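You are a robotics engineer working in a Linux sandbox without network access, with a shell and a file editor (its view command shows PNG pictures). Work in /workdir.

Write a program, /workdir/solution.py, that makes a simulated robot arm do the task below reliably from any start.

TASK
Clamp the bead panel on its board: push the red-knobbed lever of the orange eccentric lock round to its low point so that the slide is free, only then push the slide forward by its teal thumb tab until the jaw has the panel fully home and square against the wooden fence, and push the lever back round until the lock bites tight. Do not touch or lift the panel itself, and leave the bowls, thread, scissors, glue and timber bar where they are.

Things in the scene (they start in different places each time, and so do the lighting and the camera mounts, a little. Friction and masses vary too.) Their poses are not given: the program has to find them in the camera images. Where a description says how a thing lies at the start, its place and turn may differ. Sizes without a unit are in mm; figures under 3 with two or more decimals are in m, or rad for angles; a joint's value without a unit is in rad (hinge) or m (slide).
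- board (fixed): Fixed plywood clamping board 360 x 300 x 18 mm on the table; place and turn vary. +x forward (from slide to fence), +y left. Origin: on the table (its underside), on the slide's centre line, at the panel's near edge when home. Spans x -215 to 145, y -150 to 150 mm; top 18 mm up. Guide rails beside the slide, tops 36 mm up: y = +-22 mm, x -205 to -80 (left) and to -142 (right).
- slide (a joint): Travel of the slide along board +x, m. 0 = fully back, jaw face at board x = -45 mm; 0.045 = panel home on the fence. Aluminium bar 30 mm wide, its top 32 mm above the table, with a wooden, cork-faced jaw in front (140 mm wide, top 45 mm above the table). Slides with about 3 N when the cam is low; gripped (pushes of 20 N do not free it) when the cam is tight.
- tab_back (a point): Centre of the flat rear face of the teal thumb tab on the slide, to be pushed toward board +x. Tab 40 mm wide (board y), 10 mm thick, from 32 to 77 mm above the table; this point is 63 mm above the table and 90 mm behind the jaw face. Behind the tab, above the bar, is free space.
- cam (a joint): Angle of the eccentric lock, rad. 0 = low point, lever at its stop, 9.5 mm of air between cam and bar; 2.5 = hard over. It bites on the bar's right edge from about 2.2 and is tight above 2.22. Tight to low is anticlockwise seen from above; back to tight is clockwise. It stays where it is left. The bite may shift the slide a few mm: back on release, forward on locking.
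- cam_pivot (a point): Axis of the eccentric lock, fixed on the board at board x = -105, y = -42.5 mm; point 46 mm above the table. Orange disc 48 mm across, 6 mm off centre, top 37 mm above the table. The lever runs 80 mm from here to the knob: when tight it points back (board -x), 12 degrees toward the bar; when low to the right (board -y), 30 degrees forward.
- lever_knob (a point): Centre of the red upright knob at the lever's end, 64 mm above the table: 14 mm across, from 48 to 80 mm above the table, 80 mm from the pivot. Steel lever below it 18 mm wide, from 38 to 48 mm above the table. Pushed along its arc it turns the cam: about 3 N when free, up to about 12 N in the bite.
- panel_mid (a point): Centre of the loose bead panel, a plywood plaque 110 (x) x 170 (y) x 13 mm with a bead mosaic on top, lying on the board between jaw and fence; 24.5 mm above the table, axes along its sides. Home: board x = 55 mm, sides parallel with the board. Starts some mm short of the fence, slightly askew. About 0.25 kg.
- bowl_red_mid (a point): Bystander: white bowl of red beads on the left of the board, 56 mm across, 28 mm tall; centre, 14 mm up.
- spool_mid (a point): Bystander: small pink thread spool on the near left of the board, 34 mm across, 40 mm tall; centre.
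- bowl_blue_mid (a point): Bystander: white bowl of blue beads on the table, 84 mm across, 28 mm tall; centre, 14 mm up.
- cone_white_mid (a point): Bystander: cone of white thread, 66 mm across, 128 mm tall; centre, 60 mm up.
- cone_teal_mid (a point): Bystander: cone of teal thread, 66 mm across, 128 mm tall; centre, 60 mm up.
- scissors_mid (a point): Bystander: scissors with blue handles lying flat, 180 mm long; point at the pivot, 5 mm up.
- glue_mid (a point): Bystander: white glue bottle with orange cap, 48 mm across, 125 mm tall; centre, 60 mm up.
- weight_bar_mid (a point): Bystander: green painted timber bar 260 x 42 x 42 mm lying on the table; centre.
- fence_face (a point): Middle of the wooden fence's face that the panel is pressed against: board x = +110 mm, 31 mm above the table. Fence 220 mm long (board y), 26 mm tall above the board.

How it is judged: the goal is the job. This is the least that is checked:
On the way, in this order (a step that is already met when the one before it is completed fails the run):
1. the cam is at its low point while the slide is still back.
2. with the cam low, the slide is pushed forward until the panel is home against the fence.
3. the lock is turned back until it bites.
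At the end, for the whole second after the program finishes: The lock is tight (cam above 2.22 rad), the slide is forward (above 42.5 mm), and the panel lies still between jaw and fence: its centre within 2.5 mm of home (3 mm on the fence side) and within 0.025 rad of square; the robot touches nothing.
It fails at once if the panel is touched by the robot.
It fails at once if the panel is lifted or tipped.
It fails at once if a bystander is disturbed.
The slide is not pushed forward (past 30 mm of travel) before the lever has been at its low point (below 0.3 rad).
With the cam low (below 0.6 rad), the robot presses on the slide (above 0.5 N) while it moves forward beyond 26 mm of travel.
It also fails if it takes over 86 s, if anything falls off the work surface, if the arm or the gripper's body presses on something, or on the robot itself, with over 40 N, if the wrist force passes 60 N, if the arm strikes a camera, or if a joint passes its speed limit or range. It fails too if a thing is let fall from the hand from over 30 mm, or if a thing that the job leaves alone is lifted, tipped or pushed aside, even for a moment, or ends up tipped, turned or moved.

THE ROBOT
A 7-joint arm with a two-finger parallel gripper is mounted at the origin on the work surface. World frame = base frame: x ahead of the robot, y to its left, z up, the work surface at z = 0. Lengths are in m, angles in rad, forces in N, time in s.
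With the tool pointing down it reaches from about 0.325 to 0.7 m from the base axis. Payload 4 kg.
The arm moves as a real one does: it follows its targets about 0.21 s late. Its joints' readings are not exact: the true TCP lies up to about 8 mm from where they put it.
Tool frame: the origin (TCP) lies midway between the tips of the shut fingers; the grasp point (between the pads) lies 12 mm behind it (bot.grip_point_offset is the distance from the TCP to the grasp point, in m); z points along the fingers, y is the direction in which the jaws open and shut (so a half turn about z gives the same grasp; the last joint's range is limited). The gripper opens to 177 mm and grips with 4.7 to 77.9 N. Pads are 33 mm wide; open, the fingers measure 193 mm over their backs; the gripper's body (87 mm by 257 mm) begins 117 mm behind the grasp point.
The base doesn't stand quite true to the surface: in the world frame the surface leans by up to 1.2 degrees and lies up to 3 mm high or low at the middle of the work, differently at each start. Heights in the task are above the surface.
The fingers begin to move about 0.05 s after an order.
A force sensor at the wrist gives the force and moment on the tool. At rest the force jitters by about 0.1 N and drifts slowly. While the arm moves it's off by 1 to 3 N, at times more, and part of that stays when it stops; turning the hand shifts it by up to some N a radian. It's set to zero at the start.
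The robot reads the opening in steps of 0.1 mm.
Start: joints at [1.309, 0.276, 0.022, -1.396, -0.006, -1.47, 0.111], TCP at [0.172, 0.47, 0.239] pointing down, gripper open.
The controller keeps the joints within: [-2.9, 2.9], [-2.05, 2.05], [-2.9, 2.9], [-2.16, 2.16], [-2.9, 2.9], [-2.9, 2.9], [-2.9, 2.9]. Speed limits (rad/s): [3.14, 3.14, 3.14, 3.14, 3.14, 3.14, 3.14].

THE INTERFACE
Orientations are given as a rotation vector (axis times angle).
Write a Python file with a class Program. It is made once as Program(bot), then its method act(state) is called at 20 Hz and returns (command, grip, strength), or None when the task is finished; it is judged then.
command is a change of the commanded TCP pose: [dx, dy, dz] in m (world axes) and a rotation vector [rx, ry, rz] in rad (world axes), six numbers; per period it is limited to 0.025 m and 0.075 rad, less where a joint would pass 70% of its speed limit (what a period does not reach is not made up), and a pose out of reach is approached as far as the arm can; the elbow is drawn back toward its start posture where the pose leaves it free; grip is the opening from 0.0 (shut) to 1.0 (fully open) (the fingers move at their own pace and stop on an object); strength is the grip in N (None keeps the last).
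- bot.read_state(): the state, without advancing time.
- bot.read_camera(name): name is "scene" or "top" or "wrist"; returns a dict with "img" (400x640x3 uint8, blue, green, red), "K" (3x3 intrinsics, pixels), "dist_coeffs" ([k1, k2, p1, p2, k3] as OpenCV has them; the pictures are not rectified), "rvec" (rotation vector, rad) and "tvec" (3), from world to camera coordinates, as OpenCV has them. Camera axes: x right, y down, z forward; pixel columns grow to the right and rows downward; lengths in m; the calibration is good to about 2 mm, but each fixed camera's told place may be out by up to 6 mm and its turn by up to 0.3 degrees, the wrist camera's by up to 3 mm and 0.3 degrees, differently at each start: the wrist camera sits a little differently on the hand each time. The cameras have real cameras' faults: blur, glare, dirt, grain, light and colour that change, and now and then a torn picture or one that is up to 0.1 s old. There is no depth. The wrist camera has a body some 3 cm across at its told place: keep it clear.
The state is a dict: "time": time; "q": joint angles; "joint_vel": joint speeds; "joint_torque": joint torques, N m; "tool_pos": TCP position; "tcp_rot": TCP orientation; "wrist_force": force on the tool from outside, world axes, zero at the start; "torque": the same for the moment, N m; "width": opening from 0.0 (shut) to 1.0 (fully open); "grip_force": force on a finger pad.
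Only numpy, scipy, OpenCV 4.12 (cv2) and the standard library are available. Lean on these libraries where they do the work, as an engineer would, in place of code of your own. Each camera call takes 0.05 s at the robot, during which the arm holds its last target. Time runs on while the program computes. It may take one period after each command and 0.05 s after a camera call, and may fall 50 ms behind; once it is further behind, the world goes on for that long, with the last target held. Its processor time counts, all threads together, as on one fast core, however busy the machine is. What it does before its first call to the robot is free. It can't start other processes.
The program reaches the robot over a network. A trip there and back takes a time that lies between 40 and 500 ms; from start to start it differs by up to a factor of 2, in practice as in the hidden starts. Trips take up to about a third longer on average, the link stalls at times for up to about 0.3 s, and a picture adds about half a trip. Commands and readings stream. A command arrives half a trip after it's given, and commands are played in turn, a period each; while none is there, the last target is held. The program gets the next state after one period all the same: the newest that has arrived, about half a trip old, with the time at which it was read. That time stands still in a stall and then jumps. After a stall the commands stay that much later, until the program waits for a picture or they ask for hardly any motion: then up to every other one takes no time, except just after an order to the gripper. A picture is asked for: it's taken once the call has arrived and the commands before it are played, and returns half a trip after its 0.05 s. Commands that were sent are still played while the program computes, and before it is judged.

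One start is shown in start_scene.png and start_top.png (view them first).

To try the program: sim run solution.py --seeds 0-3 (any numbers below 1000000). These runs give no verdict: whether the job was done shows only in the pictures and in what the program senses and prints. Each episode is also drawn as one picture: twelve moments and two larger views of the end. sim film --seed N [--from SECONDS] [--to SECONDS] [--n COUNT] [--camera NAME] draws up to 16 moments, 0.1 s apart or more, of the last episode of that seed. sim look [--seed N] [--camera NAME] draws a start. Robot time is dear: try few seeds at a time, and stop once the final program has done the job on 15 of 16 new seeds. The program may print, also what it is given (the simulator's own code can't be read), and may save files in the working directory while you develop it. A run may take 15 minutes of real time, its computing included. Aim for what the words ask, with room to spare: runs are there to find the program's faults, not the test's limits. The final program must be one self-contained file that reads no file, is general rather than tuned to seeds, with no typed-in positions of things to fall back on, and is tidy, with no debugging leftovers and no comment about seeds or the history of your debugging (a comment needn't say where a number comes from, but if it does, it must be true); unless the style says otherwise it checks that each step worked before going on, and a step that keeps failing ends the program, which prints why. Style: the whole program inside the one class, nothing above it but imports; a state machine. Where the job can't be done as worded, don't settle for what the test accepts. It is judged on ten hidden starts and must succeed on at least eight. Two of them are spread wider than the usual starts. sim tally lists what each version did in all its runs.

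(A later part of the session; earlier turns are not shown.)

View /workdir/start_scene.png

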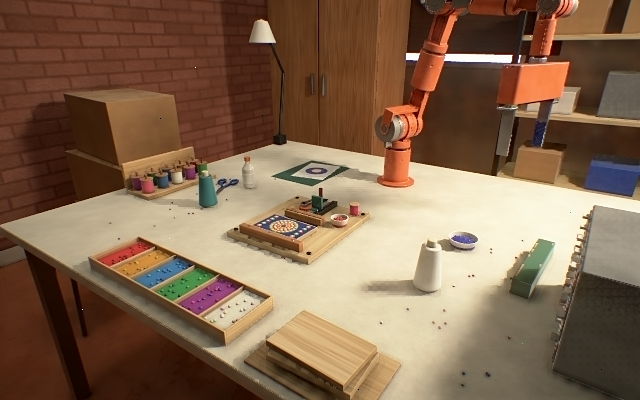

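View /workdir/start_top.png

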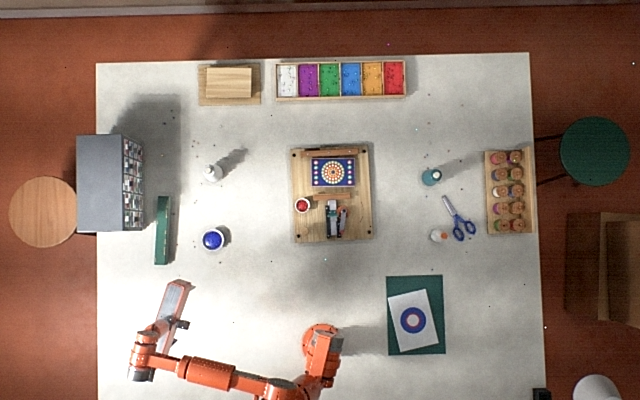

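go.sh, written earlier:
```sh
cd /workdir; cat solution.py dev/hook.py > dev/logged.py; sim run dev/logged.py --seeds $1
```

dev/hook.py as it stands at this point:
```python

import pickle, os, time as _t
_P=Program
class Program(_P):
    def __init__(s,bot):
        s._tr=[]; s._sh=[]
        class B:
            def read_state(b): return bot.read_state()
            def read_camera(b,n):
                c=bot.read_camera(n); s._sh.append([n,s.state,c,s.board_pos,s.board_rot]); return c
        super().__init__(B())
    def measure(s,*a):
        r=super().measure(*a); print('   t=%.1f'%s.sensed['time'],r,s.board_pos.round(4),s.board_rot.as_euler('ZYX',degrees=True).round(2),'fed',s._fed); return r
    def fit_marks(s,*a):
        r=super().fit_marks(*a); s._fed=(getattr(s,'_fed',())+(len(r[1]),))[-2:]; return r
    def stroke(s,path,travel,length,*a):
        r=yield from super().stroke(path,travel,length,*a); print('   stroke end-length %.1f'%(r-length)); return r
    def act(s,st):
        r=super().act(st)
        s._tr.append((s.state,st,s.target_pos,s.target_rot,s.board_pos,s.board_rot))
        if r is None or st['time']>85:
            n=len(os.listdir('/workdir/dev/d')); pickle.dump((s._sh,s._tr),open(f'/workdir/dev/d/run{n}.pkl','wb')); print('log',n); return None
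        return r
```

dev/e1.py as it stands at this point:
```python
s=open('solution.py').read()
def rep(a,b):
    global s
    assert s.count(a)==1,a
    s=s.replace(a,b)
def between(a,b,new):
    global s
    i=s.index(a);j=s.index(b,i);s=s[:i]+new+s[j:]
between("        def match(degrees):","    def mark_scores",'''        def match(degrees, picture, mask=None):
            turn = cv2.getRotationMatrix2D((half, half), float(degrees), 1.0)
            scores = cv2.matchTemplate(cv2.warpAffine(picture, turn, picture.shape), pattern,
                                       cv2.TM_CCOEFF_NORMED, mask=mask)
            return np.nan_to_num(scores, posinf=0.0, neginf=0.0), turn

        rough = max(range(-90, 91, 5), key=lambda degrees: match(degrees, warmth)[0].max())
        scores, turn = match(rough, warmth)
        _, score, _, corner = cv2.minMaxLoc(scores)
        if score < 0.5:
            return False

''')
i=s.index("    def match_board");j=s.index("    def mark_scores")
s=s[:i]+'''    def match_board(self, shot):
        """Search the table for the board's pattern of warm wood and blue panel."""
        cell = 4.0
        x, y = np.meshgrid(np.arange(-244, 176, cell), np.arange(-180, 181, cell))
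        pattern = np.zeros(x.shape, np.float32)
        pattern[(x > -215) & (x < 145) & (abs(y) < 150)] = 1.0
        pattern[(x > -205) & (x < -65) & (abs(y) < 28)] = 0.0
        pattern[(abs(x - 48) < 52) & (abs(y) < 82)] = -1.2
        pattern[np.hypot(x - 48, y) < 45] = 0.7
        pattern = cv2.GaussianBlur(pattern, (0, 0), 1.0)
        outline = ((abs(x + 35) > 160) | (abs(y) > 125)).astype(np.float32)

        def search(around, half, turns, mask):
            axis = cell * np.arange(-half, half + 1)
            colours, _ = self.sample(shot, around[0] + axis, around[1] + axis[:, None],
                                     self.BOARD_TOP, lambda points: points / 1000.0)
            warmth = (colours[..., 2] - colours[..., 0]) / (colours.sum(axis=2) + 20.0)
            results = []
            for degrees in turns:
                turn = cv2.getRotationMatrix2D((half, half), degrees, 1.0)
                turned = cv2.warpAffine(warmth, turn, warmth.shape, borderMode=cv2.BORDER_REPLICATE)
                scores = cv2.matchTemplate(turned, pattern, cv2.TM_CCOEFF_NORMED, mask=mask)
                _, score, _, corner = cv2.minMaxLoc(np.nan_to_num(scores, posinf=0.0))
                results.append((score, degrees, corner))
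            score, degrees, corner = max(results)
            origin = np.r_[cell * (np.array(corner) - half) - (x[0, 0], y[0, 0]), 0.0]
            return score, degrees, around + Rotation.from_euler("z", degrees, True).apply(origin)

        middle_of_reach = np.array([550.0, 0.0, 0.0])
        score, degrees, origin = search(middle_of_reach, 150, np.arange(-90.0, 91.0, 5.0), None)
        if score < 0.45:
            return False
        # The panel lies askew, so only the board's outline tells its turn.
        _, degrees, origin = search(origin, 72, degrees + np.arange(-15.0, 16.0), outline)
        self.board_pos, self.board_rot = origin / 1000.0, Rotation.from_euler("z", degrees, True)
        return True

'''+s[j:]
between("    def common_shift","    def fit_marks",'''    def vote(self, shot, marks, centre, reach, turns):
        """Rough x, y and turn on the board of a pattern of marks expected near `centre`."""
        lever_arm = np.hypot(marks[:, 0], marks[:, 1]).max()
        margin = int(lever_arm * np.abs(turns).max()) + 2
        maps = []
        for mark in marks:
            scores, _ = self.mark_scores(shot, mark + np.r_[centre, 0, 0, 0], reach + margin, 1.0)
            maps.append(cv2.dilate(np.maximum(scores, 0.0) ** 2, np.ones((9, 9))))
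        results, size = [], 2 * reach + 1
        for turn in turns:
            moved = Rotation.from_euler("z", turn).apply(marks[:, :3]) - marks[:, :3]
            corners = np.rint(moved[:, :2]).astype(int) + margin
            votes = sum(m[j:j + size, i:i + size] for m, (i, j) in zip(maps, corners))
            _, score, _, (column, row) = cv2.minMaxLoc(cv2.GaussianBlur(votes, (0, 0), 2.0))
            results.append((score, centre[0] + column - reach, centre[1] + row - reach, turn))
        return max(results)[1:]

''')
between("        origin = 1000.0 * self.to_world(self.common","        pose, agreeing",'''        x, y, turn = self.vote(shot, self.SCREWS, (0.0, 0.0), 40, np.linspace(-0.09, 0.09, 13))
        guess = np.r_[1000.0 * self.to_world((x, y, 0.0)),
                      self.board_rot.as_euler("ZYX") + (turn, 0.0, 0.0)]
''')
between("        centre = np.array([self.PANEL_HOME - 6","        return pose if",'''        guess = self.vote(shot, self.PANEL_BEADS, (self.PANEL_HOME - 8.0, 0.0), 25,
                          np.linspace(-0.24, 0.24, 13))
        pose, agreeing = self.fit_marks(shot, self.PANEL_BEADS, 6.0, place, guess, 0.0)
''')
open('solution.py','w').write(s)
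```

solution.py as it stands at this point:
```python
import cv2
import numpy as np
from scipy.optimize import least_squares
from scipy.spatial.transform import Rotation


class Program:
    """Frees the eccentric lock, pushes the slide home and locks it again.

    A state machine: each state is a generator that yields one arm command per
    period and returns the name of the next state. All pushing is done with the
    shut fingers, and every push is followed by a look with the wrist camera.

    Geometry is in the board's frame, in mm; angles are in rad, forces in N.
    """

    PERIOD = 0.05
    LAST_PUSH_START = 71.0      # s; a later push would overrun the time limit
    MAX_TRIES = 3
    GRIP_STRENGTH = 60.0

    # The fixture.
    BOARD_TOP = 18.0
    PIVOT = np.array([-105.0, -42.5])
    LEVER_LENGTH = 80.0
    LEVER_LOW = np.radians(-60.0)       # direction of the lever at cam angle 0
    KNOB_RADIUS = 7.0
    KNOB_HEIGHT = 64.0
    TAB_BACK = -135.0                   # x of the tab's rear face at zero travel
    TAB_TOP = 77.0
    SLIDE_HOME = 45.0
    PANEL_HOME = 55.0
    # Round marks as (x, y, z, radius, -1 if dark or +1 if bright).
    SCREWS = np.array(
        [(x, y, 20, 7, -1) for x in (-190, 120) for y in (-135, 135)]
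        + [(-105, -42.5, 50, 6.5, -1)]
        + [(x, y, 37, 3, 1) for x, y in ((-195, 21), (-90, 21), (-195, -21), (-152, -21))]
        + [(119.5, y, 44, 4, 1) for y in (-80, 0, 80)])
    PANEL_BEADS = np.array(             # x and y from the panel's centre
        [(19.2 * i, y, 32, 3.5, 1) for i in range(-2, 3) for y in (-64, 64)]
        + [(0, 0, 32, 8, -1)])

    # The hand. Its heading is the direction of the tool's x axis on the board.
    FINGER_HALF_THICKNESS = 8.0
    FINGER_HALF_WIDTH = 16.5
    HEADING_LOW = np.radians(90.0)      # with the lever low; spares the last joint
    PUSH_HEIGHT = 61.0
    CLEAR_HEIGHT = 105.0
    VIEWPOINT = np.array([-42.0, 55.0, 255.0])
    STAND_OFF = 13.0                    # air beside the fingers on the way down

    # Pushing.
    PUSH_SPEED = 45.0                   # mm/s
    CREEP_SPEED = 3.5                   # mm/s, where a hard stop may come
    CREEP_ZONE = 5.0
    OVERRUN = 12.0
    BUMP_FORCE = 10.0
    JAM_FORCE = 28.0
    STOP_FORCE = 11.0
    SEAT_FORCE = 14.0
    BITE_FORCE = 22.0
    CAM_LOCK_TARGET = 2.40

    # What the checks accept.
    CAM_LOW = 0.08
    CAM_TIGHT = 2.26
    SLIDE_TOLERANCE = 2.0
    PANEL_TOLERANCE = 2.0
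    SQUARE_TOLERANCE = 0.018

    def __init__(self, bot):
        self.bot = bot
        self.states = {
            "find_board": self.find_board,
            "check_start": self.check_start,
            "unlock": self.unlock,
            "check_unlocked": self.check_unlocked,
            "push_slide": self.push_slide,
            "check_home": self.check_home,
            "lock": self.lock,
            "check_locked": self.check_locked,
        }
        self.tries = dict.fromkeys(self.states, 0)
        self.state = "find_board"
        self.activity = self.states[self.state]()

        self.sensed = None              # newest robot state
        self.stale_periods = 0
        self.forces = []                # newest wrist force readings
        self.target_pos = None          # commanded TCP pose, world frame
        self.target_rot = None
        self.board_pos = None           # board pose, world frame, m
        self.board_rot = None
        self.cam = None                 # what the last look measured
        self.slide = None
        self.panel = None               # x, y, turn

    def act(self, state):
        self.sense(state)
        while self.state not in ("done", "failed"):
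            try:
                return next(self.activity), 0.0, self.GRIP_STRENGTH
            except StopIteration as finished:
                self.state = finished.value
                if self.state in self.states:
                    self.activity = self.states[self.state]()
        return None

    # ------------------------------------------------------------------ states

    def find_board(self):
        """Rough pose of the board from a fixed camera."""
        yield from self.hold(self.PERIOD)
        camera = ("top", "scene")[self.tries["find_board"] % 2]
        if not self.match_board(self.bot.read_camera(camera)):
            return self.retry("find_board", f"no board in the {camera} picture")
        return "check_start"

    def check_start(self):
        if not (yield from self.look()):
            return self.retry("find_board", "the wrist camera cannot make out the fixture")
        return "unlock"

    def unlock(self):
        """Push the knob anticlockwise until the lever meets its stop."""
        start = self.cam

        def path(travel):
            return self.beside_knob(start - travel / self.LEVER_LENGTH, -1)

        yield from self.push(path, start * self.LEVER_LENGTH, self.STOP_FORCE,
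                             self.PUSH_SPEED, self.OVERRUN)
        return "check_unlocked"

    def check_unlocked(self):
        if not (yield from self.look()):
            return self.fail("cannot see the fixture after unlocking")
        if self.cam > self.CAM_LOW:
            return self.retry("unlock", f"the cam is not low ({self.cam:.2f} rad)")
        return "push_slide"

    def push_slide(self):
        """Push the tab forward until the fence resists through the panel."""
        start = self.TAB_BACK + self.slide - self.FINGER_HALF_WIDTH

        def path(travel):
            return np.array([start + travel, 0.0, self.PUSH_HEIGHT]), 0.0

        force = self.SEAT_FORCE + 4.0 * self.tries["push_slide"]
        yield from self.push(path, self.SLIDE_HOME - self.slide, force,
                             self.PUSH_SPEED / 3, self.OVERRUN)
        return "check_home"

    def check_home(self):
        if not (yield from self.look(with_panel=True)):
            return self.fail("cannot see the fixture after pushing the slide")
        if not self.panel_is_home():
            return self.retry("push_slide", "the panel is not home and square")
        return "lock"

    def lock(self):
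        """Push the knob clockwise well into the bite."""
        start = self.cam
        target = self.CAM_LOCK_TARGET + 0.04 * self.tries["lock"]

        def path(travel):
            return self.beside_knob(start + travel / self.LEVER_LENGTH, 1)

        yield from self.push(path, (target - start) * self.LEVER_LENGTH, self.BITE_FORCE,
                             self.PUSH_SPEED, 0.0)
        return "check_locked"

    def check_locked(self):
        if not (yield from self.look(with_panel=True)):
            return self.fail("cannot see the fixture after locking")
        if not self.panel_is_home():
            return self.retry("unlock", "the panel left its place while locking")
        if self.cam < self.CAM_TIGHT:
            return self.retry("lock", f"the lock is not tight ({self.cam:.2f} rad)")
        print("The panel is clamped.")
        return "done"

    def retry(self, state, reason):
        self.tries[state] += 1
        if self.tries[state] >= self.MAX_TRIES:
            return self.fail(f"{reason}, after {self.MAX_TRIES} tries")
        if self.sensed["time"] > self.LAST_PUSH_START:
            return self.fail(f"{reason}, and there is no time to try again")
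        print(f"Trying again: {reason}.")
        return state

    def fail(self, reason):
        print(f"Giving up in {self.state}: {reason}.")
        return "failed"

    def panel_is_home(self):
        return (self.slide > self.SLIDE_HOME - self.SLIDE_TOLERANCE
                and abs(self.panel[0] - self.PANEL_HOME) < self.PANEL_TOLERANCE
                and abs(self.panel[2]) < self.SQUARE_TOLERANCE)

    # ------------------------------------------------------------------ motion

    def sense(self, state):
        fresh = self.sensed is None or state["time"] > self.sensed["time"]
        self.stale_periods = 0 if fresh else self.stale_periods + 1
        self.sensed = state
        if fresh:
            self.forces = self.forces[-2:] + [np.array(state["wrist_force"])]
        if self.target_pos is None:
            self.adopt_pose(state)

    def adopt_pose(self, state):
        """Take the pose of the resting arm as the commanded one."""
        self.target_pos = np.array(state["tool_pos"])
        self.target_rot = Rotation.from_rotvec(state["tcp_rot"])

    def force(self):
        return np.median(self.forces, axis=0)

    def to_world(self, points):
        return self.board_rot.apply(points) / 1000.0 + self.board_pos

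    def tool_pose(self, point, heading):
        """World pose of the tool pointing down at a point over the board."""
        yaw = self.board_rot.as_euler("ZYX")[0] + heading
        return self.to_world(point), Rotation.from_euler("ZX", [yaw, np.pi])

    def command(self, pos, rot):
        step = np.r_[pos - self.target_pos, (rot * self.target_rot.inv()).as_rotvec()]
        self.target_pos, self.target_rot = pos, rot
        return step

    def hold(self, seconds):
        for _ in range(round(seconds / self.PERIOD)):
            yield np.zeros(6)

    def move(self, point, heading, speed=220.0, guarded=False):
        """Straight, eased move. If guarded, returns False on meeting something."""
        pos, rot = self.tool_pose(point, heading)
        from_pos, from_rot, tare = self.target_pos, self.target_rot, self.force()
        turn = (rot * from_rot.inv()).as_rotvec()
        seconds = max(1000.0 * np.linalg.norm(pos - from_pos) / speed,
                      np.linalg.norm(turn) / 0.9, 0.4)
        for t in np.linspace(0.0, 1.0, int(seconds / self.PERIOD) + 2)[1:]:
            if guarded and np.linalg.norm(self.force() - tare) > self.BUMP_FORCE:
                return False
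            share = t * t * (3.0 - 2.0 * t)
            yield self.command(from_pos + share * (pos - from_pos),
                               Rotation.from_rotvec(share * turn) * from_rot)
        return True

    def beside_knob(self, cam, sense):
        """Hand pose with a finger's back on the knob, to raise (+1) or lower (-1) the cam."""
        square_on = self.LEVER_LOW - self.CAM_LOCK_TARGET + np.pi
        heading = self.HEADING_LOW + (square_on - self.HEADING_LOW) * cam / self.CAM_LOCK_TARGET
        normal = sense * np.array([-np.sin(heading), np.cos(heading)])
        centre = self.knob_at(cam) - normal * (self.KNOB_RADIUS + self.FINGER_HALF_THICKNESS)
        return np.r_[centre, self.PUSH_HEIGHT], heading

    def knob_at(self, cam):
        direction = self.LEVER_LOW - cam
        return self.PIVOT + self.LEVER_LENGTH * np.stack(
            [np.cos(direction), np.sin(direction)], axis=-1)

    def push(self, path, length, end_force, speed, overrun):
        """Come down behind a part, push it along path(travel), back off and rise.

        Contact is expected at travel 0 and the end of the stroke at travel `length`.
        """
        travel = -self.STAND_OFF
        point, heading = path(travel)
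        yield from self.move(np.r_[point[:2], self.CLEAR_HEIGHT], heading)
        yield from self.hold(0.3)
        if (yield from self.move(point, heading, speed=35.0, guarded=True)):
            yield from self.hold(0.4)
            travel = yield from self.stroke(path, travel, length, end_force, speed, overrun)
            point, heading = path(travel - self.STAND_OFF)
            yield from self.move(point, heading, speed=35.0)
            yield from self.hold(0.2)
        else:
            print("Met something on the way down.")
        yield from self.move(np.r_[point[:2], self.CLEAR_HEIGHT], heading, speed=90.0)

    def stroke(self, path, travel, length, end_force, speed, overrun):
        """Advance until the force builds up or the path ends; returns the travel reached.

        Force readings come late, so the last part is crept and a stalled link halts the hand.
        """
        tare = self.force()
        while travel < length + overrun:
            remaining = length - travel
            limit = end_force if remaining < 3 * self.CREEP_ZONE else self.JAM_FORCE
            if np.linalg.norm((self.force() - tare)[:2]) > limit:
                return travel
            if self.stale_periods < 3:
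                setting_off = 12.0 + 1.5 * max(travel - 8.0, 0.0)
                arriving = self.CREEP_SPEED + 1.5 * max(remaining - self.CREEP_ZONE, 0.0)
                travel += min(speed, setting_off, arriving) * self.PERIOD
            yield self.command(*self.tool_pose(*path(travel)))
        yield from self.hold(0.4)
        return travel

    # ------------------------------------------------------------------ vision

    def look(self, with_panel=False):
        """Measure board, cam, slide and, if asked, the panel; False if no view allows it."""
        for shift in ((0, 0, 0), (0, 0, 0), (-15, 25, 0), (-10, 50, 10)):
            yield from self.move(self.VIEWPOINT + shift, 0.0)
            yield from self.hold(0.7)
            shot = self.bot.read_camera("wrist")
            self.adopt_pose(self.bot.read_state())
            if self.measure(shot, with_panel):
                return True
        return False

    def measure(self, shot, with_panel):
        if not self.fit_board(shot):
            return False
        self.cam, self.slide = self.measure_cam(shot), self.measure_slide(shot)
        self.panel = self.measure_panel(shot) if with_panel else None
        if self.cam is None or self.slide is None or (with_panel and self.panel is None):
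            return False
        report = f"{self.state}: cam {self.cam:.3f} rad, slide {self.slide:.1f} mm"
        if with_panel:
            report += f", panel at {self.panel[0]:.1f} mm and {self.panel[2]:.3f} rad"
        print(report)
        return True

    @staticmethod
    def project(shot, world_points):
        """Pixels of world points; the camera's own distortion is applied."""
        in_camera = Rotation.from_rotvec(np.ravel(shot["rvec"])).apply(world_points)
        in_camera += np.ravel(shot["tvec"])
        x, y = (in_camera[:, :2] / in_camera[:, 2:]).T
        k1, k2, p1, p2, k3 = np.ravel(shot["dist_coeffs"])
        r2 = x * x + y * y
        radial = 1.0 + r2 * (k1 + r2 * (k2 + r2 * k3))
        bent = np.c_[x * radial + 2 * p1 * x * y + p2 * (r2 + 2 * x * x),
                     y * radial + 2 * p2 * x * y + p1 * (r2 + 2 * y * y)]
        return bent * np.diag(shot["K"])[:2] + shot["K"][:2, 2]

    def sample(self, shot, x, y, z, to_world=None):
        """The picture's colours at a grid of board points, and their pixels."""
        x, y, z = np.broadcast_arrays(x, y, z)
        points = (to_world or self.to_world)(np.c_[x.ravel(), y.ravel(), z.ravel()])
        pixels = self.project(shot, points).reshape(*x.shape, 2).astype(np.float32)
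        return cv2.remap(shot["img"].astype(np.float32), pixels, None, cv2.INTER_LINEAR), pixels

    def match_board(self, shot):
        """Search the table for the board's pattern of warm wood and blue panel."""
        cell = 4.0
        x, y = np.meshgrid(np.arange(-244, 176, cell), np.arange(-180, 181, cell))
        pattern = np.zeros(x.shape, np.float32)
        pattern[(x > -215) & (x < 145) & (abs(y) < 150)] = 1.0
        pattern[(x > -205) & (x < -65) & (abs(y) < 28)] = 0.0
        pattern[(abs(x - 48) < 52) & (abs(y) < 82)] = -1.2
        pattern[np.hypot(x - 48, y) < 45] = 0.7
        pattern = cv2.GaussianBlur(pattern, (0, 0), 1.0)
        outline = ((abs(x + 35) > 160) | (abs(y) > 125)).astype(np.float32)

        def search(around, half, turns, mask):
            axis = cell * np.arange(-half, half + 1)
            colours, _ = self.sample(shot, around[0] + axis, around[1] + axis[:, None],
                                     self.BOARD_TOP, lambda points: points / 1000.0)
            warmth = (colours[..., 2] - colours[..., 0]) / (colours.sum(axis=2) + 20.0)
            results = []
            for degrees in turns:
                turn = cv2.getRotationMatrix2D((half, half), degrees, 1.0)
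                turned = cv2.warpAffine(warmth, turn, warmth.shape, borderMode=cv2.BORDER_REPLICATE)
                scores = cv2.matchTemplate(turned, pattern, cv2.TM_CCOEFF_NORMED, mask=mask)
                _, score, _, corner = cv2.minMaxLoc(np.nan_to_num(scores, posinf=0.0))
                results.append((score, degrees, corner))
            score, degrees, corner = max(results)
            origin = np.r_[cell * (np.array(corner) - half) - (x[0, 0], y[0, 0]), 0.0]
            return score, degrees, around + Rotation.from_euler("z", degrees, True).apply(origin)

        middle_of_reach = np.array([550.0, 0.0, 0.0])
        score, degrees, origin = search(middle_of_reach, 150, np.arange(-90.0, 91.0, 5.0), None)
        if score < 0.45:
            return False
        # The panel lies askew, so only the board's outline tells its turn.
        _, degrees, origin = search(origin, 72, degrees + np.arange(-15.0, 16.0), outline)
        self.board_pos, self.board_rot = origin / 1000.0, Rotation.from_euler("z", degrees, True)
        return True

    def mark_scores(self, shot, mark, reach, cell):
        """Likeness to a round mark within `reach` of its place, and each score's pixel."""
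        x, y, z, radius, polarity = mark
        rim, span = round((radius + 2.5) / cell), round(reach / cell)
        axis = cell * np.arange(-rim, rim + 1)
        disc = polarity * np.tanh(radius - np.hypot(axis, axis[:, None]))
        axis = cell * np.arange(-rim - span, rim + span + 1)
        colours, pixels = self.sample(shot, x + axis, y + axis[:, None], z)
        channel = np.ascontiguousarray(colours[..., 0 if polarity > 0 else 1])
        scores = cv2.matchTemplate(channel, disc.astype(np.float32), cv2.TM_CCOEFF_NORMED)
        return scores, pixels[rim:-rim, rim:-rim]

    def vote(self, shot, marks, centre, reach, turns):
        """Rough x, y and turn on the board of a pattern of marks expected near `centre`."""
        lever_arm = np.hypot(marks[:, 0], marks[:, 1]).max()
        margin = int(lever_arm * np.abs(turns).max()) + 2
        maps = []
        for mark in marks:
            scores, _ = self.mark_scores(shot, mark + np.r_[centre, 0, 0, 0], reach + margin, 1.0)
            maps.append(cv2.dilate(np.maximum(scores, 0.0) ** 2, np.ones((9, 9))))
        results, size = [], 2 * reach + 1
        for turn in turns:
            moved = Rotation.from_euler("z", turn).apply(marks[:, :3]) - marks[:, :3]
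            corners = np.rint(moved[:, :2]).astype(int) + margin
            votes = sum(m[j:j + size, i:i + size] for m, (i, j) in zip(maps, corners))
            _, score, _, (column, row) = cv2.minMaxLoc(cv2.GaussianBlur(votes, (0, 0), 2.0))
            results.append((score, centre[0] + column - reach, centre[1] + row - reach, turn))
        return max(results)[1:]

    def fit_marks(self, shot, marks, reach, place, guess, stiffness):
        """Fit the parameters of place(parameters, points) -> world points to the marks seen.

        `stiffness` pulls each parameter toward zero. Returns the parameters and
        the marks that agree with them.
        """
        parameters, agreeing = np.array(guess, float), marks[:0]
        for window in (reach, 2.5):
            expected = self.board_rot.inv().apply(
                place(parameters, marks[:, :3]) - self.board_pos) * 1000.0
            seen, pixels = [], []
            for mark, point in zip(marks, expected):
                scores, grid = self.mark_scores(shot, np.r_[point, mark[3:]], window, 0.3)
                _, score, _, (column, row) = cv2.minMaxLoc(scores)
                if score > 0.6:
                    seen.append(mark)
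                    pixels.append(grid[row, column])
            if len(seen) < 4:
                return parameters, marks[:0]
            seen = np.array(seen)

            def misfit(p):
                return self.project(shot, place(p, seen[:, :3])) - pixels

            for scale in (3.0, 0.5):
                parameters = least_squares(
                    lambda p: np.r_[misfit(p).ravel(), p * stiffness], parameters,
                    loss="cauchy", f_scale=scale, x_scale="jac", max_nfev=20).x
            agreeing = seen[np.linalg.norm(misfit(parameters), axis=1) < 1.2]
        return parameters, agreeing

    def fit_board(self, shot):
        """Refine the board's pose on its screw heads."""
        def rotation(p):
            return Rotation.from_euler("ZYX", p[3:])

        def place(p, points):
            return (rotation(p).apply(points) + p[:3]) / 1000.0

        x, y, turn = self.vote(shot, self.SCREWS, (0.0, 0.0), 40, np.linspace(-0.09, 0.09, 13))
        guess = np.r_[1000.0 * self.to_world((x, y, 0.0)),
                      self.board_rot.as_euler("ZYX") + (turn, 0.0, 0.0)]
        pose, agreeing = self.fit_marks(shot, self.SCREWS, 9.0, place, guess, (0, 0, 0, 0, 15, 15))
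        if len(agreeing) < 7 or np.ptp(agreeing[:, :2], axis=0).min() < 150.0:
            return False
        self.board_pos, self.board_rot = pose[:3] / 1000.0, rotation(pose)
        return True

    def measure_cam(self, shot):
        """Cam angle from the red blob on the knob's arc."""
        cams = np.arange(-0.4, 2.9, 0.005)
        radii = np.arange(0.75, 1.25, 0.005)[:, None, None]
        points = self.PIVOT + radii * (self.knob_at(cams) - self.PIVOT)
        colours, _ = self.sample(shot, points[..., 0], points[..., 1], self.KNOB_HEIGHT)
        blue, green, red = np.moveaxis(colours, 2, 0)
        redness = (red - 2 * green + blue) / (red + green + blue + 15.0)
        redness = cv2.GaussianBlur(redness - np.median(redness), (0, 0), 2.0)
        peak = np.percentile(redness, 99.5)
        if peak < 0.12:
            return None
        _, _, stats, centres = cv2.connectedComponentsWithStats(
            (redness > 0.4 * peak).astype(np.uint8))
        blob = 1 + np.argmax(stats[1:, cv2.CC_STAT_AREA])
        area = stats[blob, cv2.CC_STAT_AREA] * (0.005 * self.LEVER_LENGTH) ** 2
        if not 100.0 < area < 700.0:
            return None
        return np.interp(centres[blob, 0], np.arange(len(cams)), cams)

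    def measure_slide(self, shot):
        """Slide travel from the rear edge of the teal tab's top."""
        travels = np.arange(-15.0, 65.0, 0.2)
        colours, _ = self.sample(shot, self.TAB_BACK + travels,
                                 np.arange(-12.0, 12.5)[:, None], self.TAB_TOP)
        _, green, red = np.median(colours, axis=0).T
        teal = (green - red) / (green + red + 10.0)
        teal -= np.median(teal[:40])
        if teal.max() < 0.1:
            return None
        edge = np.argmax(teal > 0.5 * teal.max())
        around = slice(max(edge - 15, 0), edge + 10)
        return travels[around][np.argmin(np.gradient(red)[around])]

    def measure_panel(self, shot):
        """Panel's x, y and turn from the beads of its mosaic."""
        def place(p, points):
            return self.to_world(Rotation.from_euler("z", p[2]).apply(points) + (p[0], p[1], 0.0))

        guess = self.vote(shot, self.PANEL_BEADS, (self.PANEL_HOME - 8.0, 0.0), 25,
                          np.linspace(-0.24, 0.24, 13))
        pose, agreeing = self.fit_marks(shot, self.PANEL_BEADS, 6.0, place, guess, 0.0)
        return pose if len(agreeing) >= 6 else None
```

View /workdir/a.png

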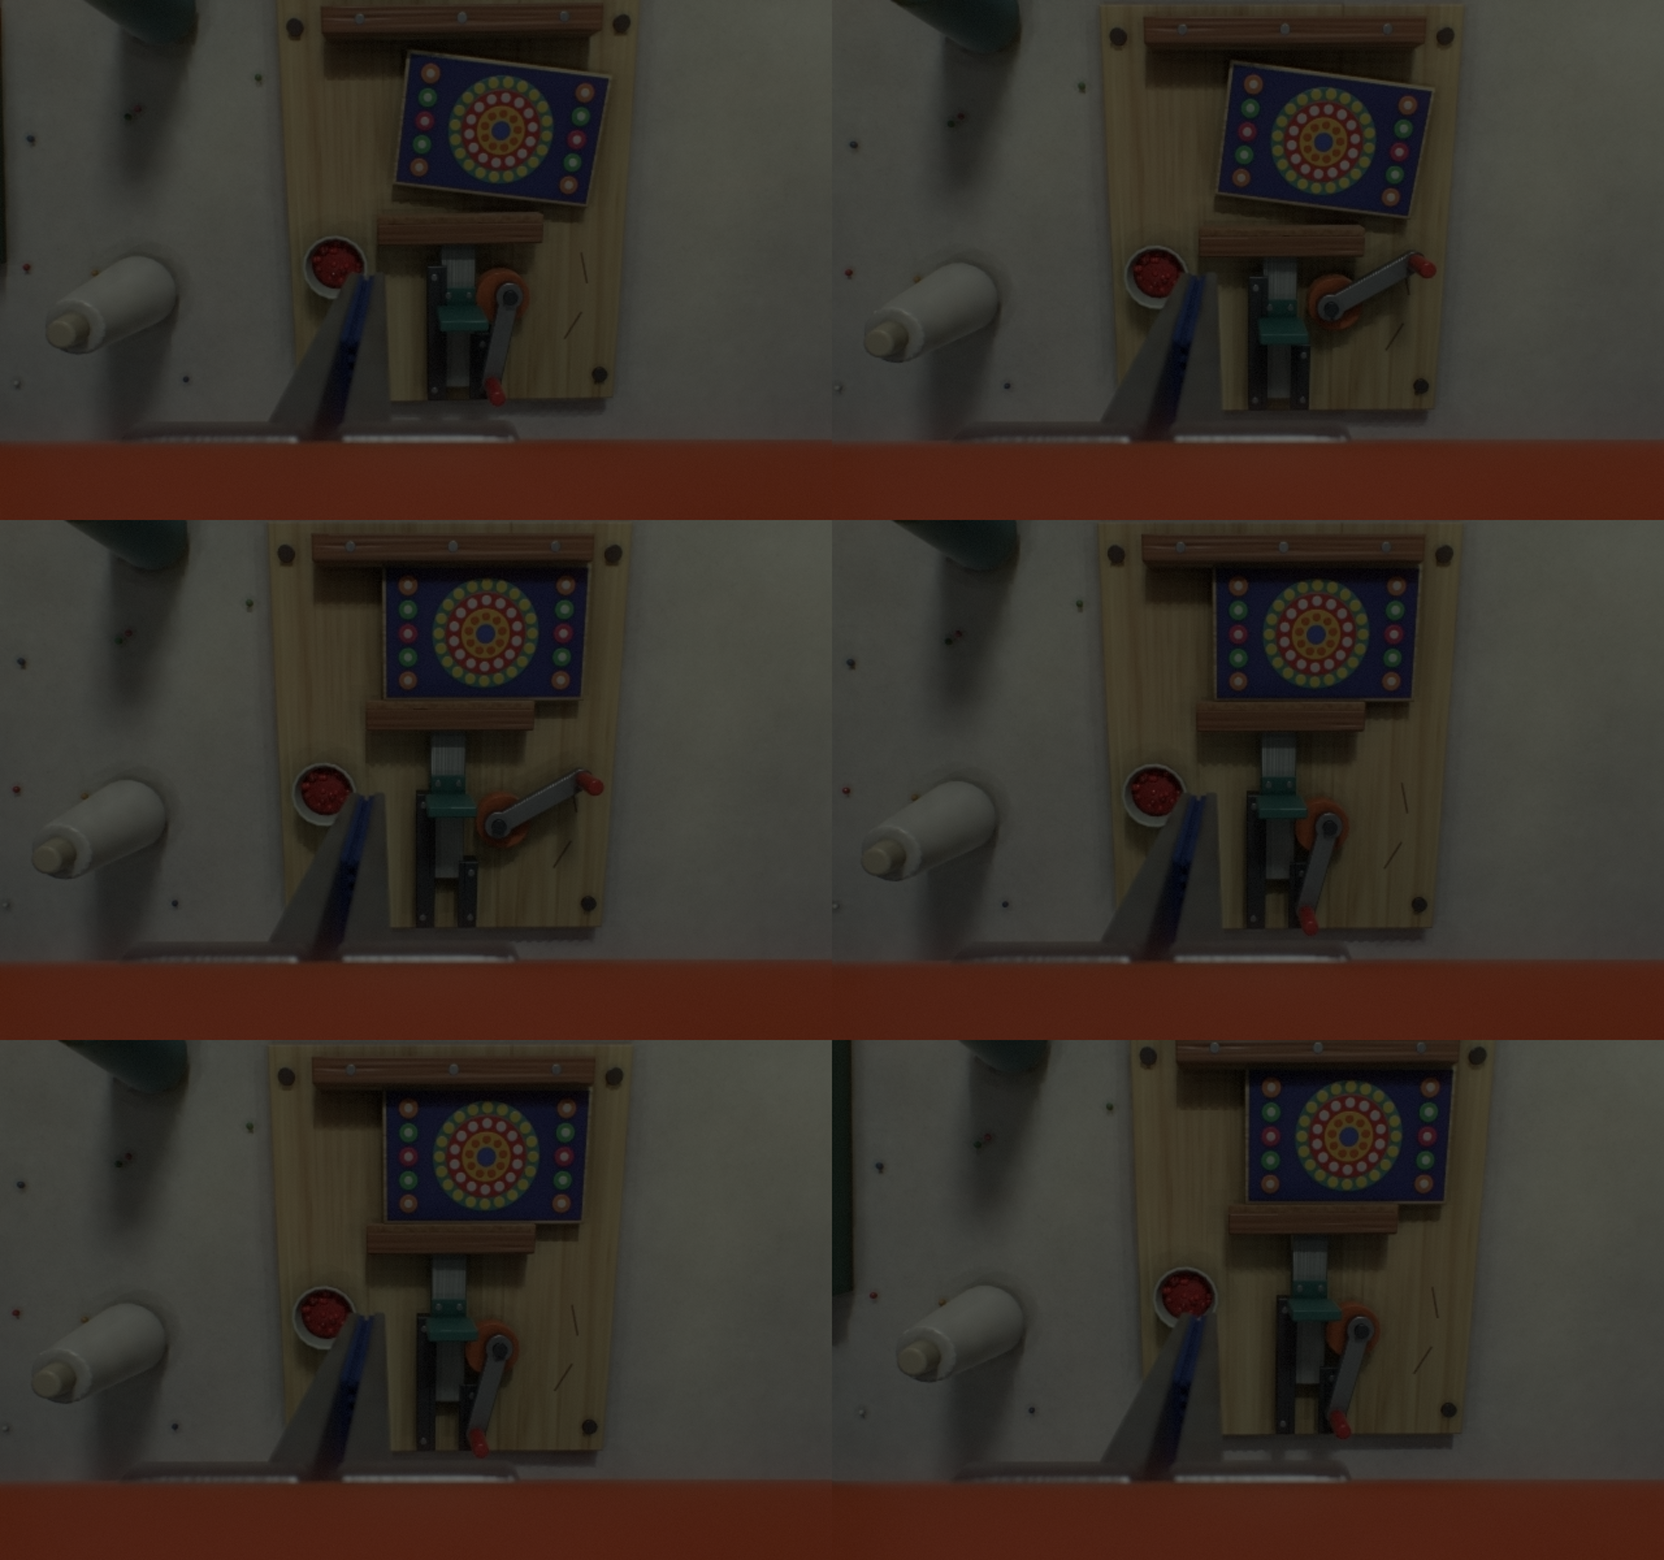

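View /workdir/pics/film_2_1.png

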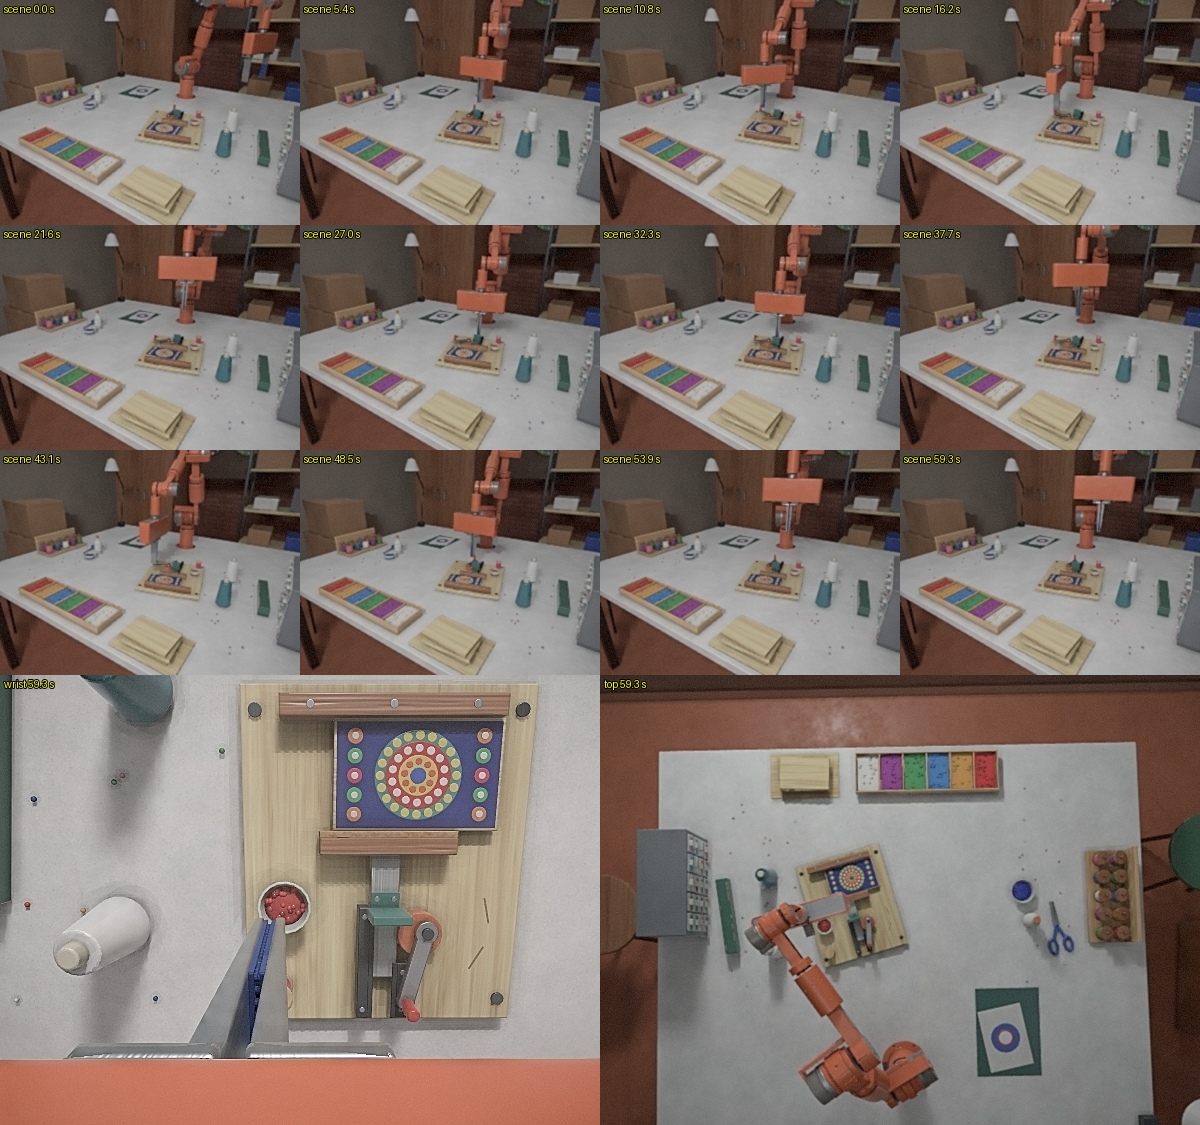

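```bash
cd /workdir; sed -i 's/(self.PANEL_HOME - 8.0, 0.0), 25,/(self.PANEL_HOME - 8.0, 0.0), 60,/' solution.py
cat > dev/t1.py <<'E'
import sys,pickle,cv2,numpy as np,time
sys.path.insert(0,'.');from solution import Program
np.set_printoptions(precision=2,suppress=True,linewidth=170)
RES=[]
for n in sys.argv[1:]:
  sh,tr=pickle.load(open(f'dev/d/run{n}.pkl','rb'))
  p=Program(None)
  for name,state,c,bp,br in sh:
    if name!='wrist': continue
    p.board_pos,p.board_rot,p.state=bp,br,state;t=time.process_time()
    ok=p.measure(c,True);t=time.process_time()-t;S=[];D=[]
    for m in p.SCREWS:
        sc,g=p.mark_scores(c,m,2.4,.3);_,s,_,l=cv2.minMaxLoc(sc);S.append(s);D.append((np.array(l)-8)*.3 if s>.55 else [np.nan]*2)
    RES.append(D);print('   ',n,ok,'%.2f'%t,np.array(S))
print(np.nanmedian(RES,0).T)
E
python3 dev/t1.py 1
```

```text
check_start: cam 2.275 rad, slide 9.0 mm, panel at 33.6 mm and -0.128 rad
    1 True 0.35 [0.91 0.03 0.93 0.92 0.91 0.95 0.94 0.42 0.91 0.91 0.92 0.9 ]
check_unlocked: cam 0.007 rad, slide 6.8 mm, panel at 33.6 mm and -0.130 rad
    1 True 0.32 [0.93 0.29 0.94 0.95 0.79 0.96 0.96 0.94 0.94 0.92 0.9  0.9 ]
check_home: cam 0.012 rad, slide 44.4 mm, panel at 54.2 mm and 0.003 rad
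    1 True 0.31 [0.94 0.35 0.92 0.93 0.76 0.96 0.6  0.95 0.95 0.92 0.91 0.91]
check_locked: cam 2.325 rad, slide 44.6 mm, panel at 54.4 mm and 0.003 rad
    1 True 0.27 [0.92 0.31 0.91 0.93 0.89 0.95 0.6  0.25 0.52 0.91 0.9  0.9 ]
    1 False 0.09 [0.93 0.29 0.93 0.95 0.83 0.94 0.54 0.5  0.54 0.92 0.91 0.91]
check_locked: cam 2.323 rad, slide 45.8 mm, panel at 55.1 mm and 0.002 rad
    1 True 0.29 [0.95 0.02 0.93 0.94 0.9  0.96 0.79 0.27 0.57 0.79 0.83 0.8 ]
check_locked: cam 2.320 rad, slide 44.4 mm, panel at 54.5 mm and 0.004 rad
    1 True 0.33 [0.94 0.28 0.92 0.92 0.87 0.96 0.83 0.28 0.7  0.91 0.92 0.88]
[[ 0.     nan -1.2  -2.1  -0.9   0.3  -0.3   0.15  0.3   0.6   0.3   0.  ]
 [ 0.3    nan  0.3   0.    0.   -0.3   0.6  -0.45 -0.6  -0.3   0.    0.  ]]
/workdir/dev/t1.py:15: RuntimeWarning: All-NaN slice encountered
  print(np.nanmedian(RES,0).T)
```

```bash
cd /workdir; cat > dev/e3.py <<'E'
exec(open('dev/e1.py').read().split('between("        def match')[0])
rep("len(agreeing) < 7","len(agreeing) < 6")
rep("CREEP_SPEED = 3.5 ","CREEP_SPEED = 5.0 ")
rep("CREEP_ZONE = 5.0","CREEP_ZONE = 3.0")
rep("3 * self.CREEP_ZONE","15.0")
rep("OVERRUN = 12.0","OVERRUN = 16.0")
rep("BITE_FORCE = 22.0","BITE_FORCE = 14.0")
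rep("CAM_LOCK_TARGET = 2.40","CAM_LOCKED = 2.32")
s=s.replace("CAM_LOCK_TARGET","CAM_LOCKED")
rep('''        target = self.CAM_LOCKED + 0.04 * self.tries["lock"]\n''','')
rep('''        yield from self.push(path, (target - start) * self.LEVER_LENGTH, self.BITE_FORCE,
                             self.PUSH_SPEED, 0.0)''','''        force = self.BITE_FORCE + 4.0 * self.tries["lock"]
        yield from self.push(path, (self.CAM_LOCKED - start) * self.LEVER_LENGTH, force,
                             self.PUSH_SPEED)''')
rep('''self.STOP_FORCE,
                             self.PUSH_SPEED, self.OVERRUN)''','self.STOP_FORCE, self.PUSH_SPEED)')
rep('''force,
                             self.PUSH_SPEED / 3, self.OVERRUN)''','force, self.PUSH_SPEED / 3)')
s=s.replace("speed, overrun)","speed)").replace("length + overrun","length + self.OVERRUN")
open('solution.py','w').write(s)
E
python3 dev/e3.py; sh dev/go.sh 4-6
```

```text
seed 4: ran (51.19 s, 0.49 s of it while the program computed)
  peaks (forces smoothed over 0.04 s; joint_speed as a share of its limit): {'wrist_N': 22.38, 'joint_speed': 0.48}
  printed:
    check_start: cam 2.304 rad, slide 18.2 mm
       t=3.7 True [ 0.6542  0.0765 -0.004 ] [-14.04   1.01  -0.61] fed (9,)
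       stroke end-length 7.8
    check_unlocked: cam 0.003 rad, slide 15.8 mm
       t=19.5 True [ 0.654   0.0766 -0.0034] [-14.01   0.97  -0.36] fed (9, 10)
       stroke end-length 9.5
    check_home: cam 0.007 rad, slide 45.2 mm, panel at 54.8 mm and -0.003 rad
       t=31.2 True [ 0.654   0.0763 -0.004 ] [-14.01   1.18  -0.44] fed (10, 11)
       stroke end-length 16.2
    check_locked: cam 2.399 rad, slide 44.8 mm, panel at 54.7 mm and -0.004 rad
       t=49.5 True [ 0.6541  0.0762 -0.0043] [-14.04   1.15  -0.51] fed (9, 11)
    The panel is clamped.
    log 4
seed 5: ran (50.72 s, 0.49 s of it while the program computed)
  peaks (forces smoothed over 0.04 s; joint_speed as a share of its limit): {'wrist_N': 23.75, 'joint_speed': 0.47}
  printed:
    check_start: cam 2.287 rad, slide 11.4 mm
       t=3.4 True [ 0.6411  0.1904 -0.002 ] [-7.32  0.65  0.52] fed (9,)
       stroke end-length 5.2
    check_unlocked: cam 0.007 rad, slide 10.8 mm
       t=18.7 True [ 0.641   0.1905 -0.0017] [-7.29  0.73  0.68] fed (9, 9)
       stroke end-length 7.4
    check_home: cam 0.006 rad, slide 44.4 mm, panel at 54.8 mm and -0.001 rad
       t=30.4 True [ 0.641   0.1903 -0.0023] [-7.34  0.77  0.51] fed (10, 11)
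       stroke end-length 16.2
    check_locked: cam 2.342 rad, slide 44.2 mm, panel at 54.7 mm and -0.002 rad
       t=48.9 True [ 0.641   0.1903 -0.0029] [-7.38  0.75  0.21] fed (9, 11)
    The panel is clamped.
    log 3
seed 6: ran (50.79 s, 0.5 s of it while the program computed)
  peaks (forces smoothed over 0.04 s; joint_speed as a share of its limit): {'wrist_N': 21.75, 'joint_speed': 0.49}
  printed:
    check_start: cam 2.260 rad, slide 9.2 mm
       t=4.3 True [ 0.638  -0.1371 -0.0007] [-4.19  1.57 -0.34] fed (9,)
       stroke end-length 10.4
    check_unlocked: cam 0.008 rad, slide 8.4 mm
       t=20.9 True [ 6.379e-01 -1.372e-01 -4.000e-04] [-4.01  1.15  0.15] fed (9, 10)
       stroke end-length 10.3
    check_home: cam 0.008 rad, slide 46.4 mm, panel at 54.9 mm and -0.002 rad
       t=33.3 True [ 6.380e-01 -1.373e-01 -4.000e-04] [-4.02  1.33  0.21] fed (11, 11)
       stroke end-length 5.2
    check_locked: cam 2.296 rad, slide 45.4 mm, panel at 55.0 mm and -0.002 rad
       t=49.0 True [ 0.6379 -0.1373 -0.0008] [-4.04  1.16 -0.06] fed (9, 11)
    The panel is clamped.
    log 2
seed 4 drawn, picture: /workdir/pics/film_5_4.png
seed 5 drawn, picture: /workdir/pics/film_5_5.png
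seed 6 drawn, picture: /workdir/pics/film_5_6.png
3 run
```

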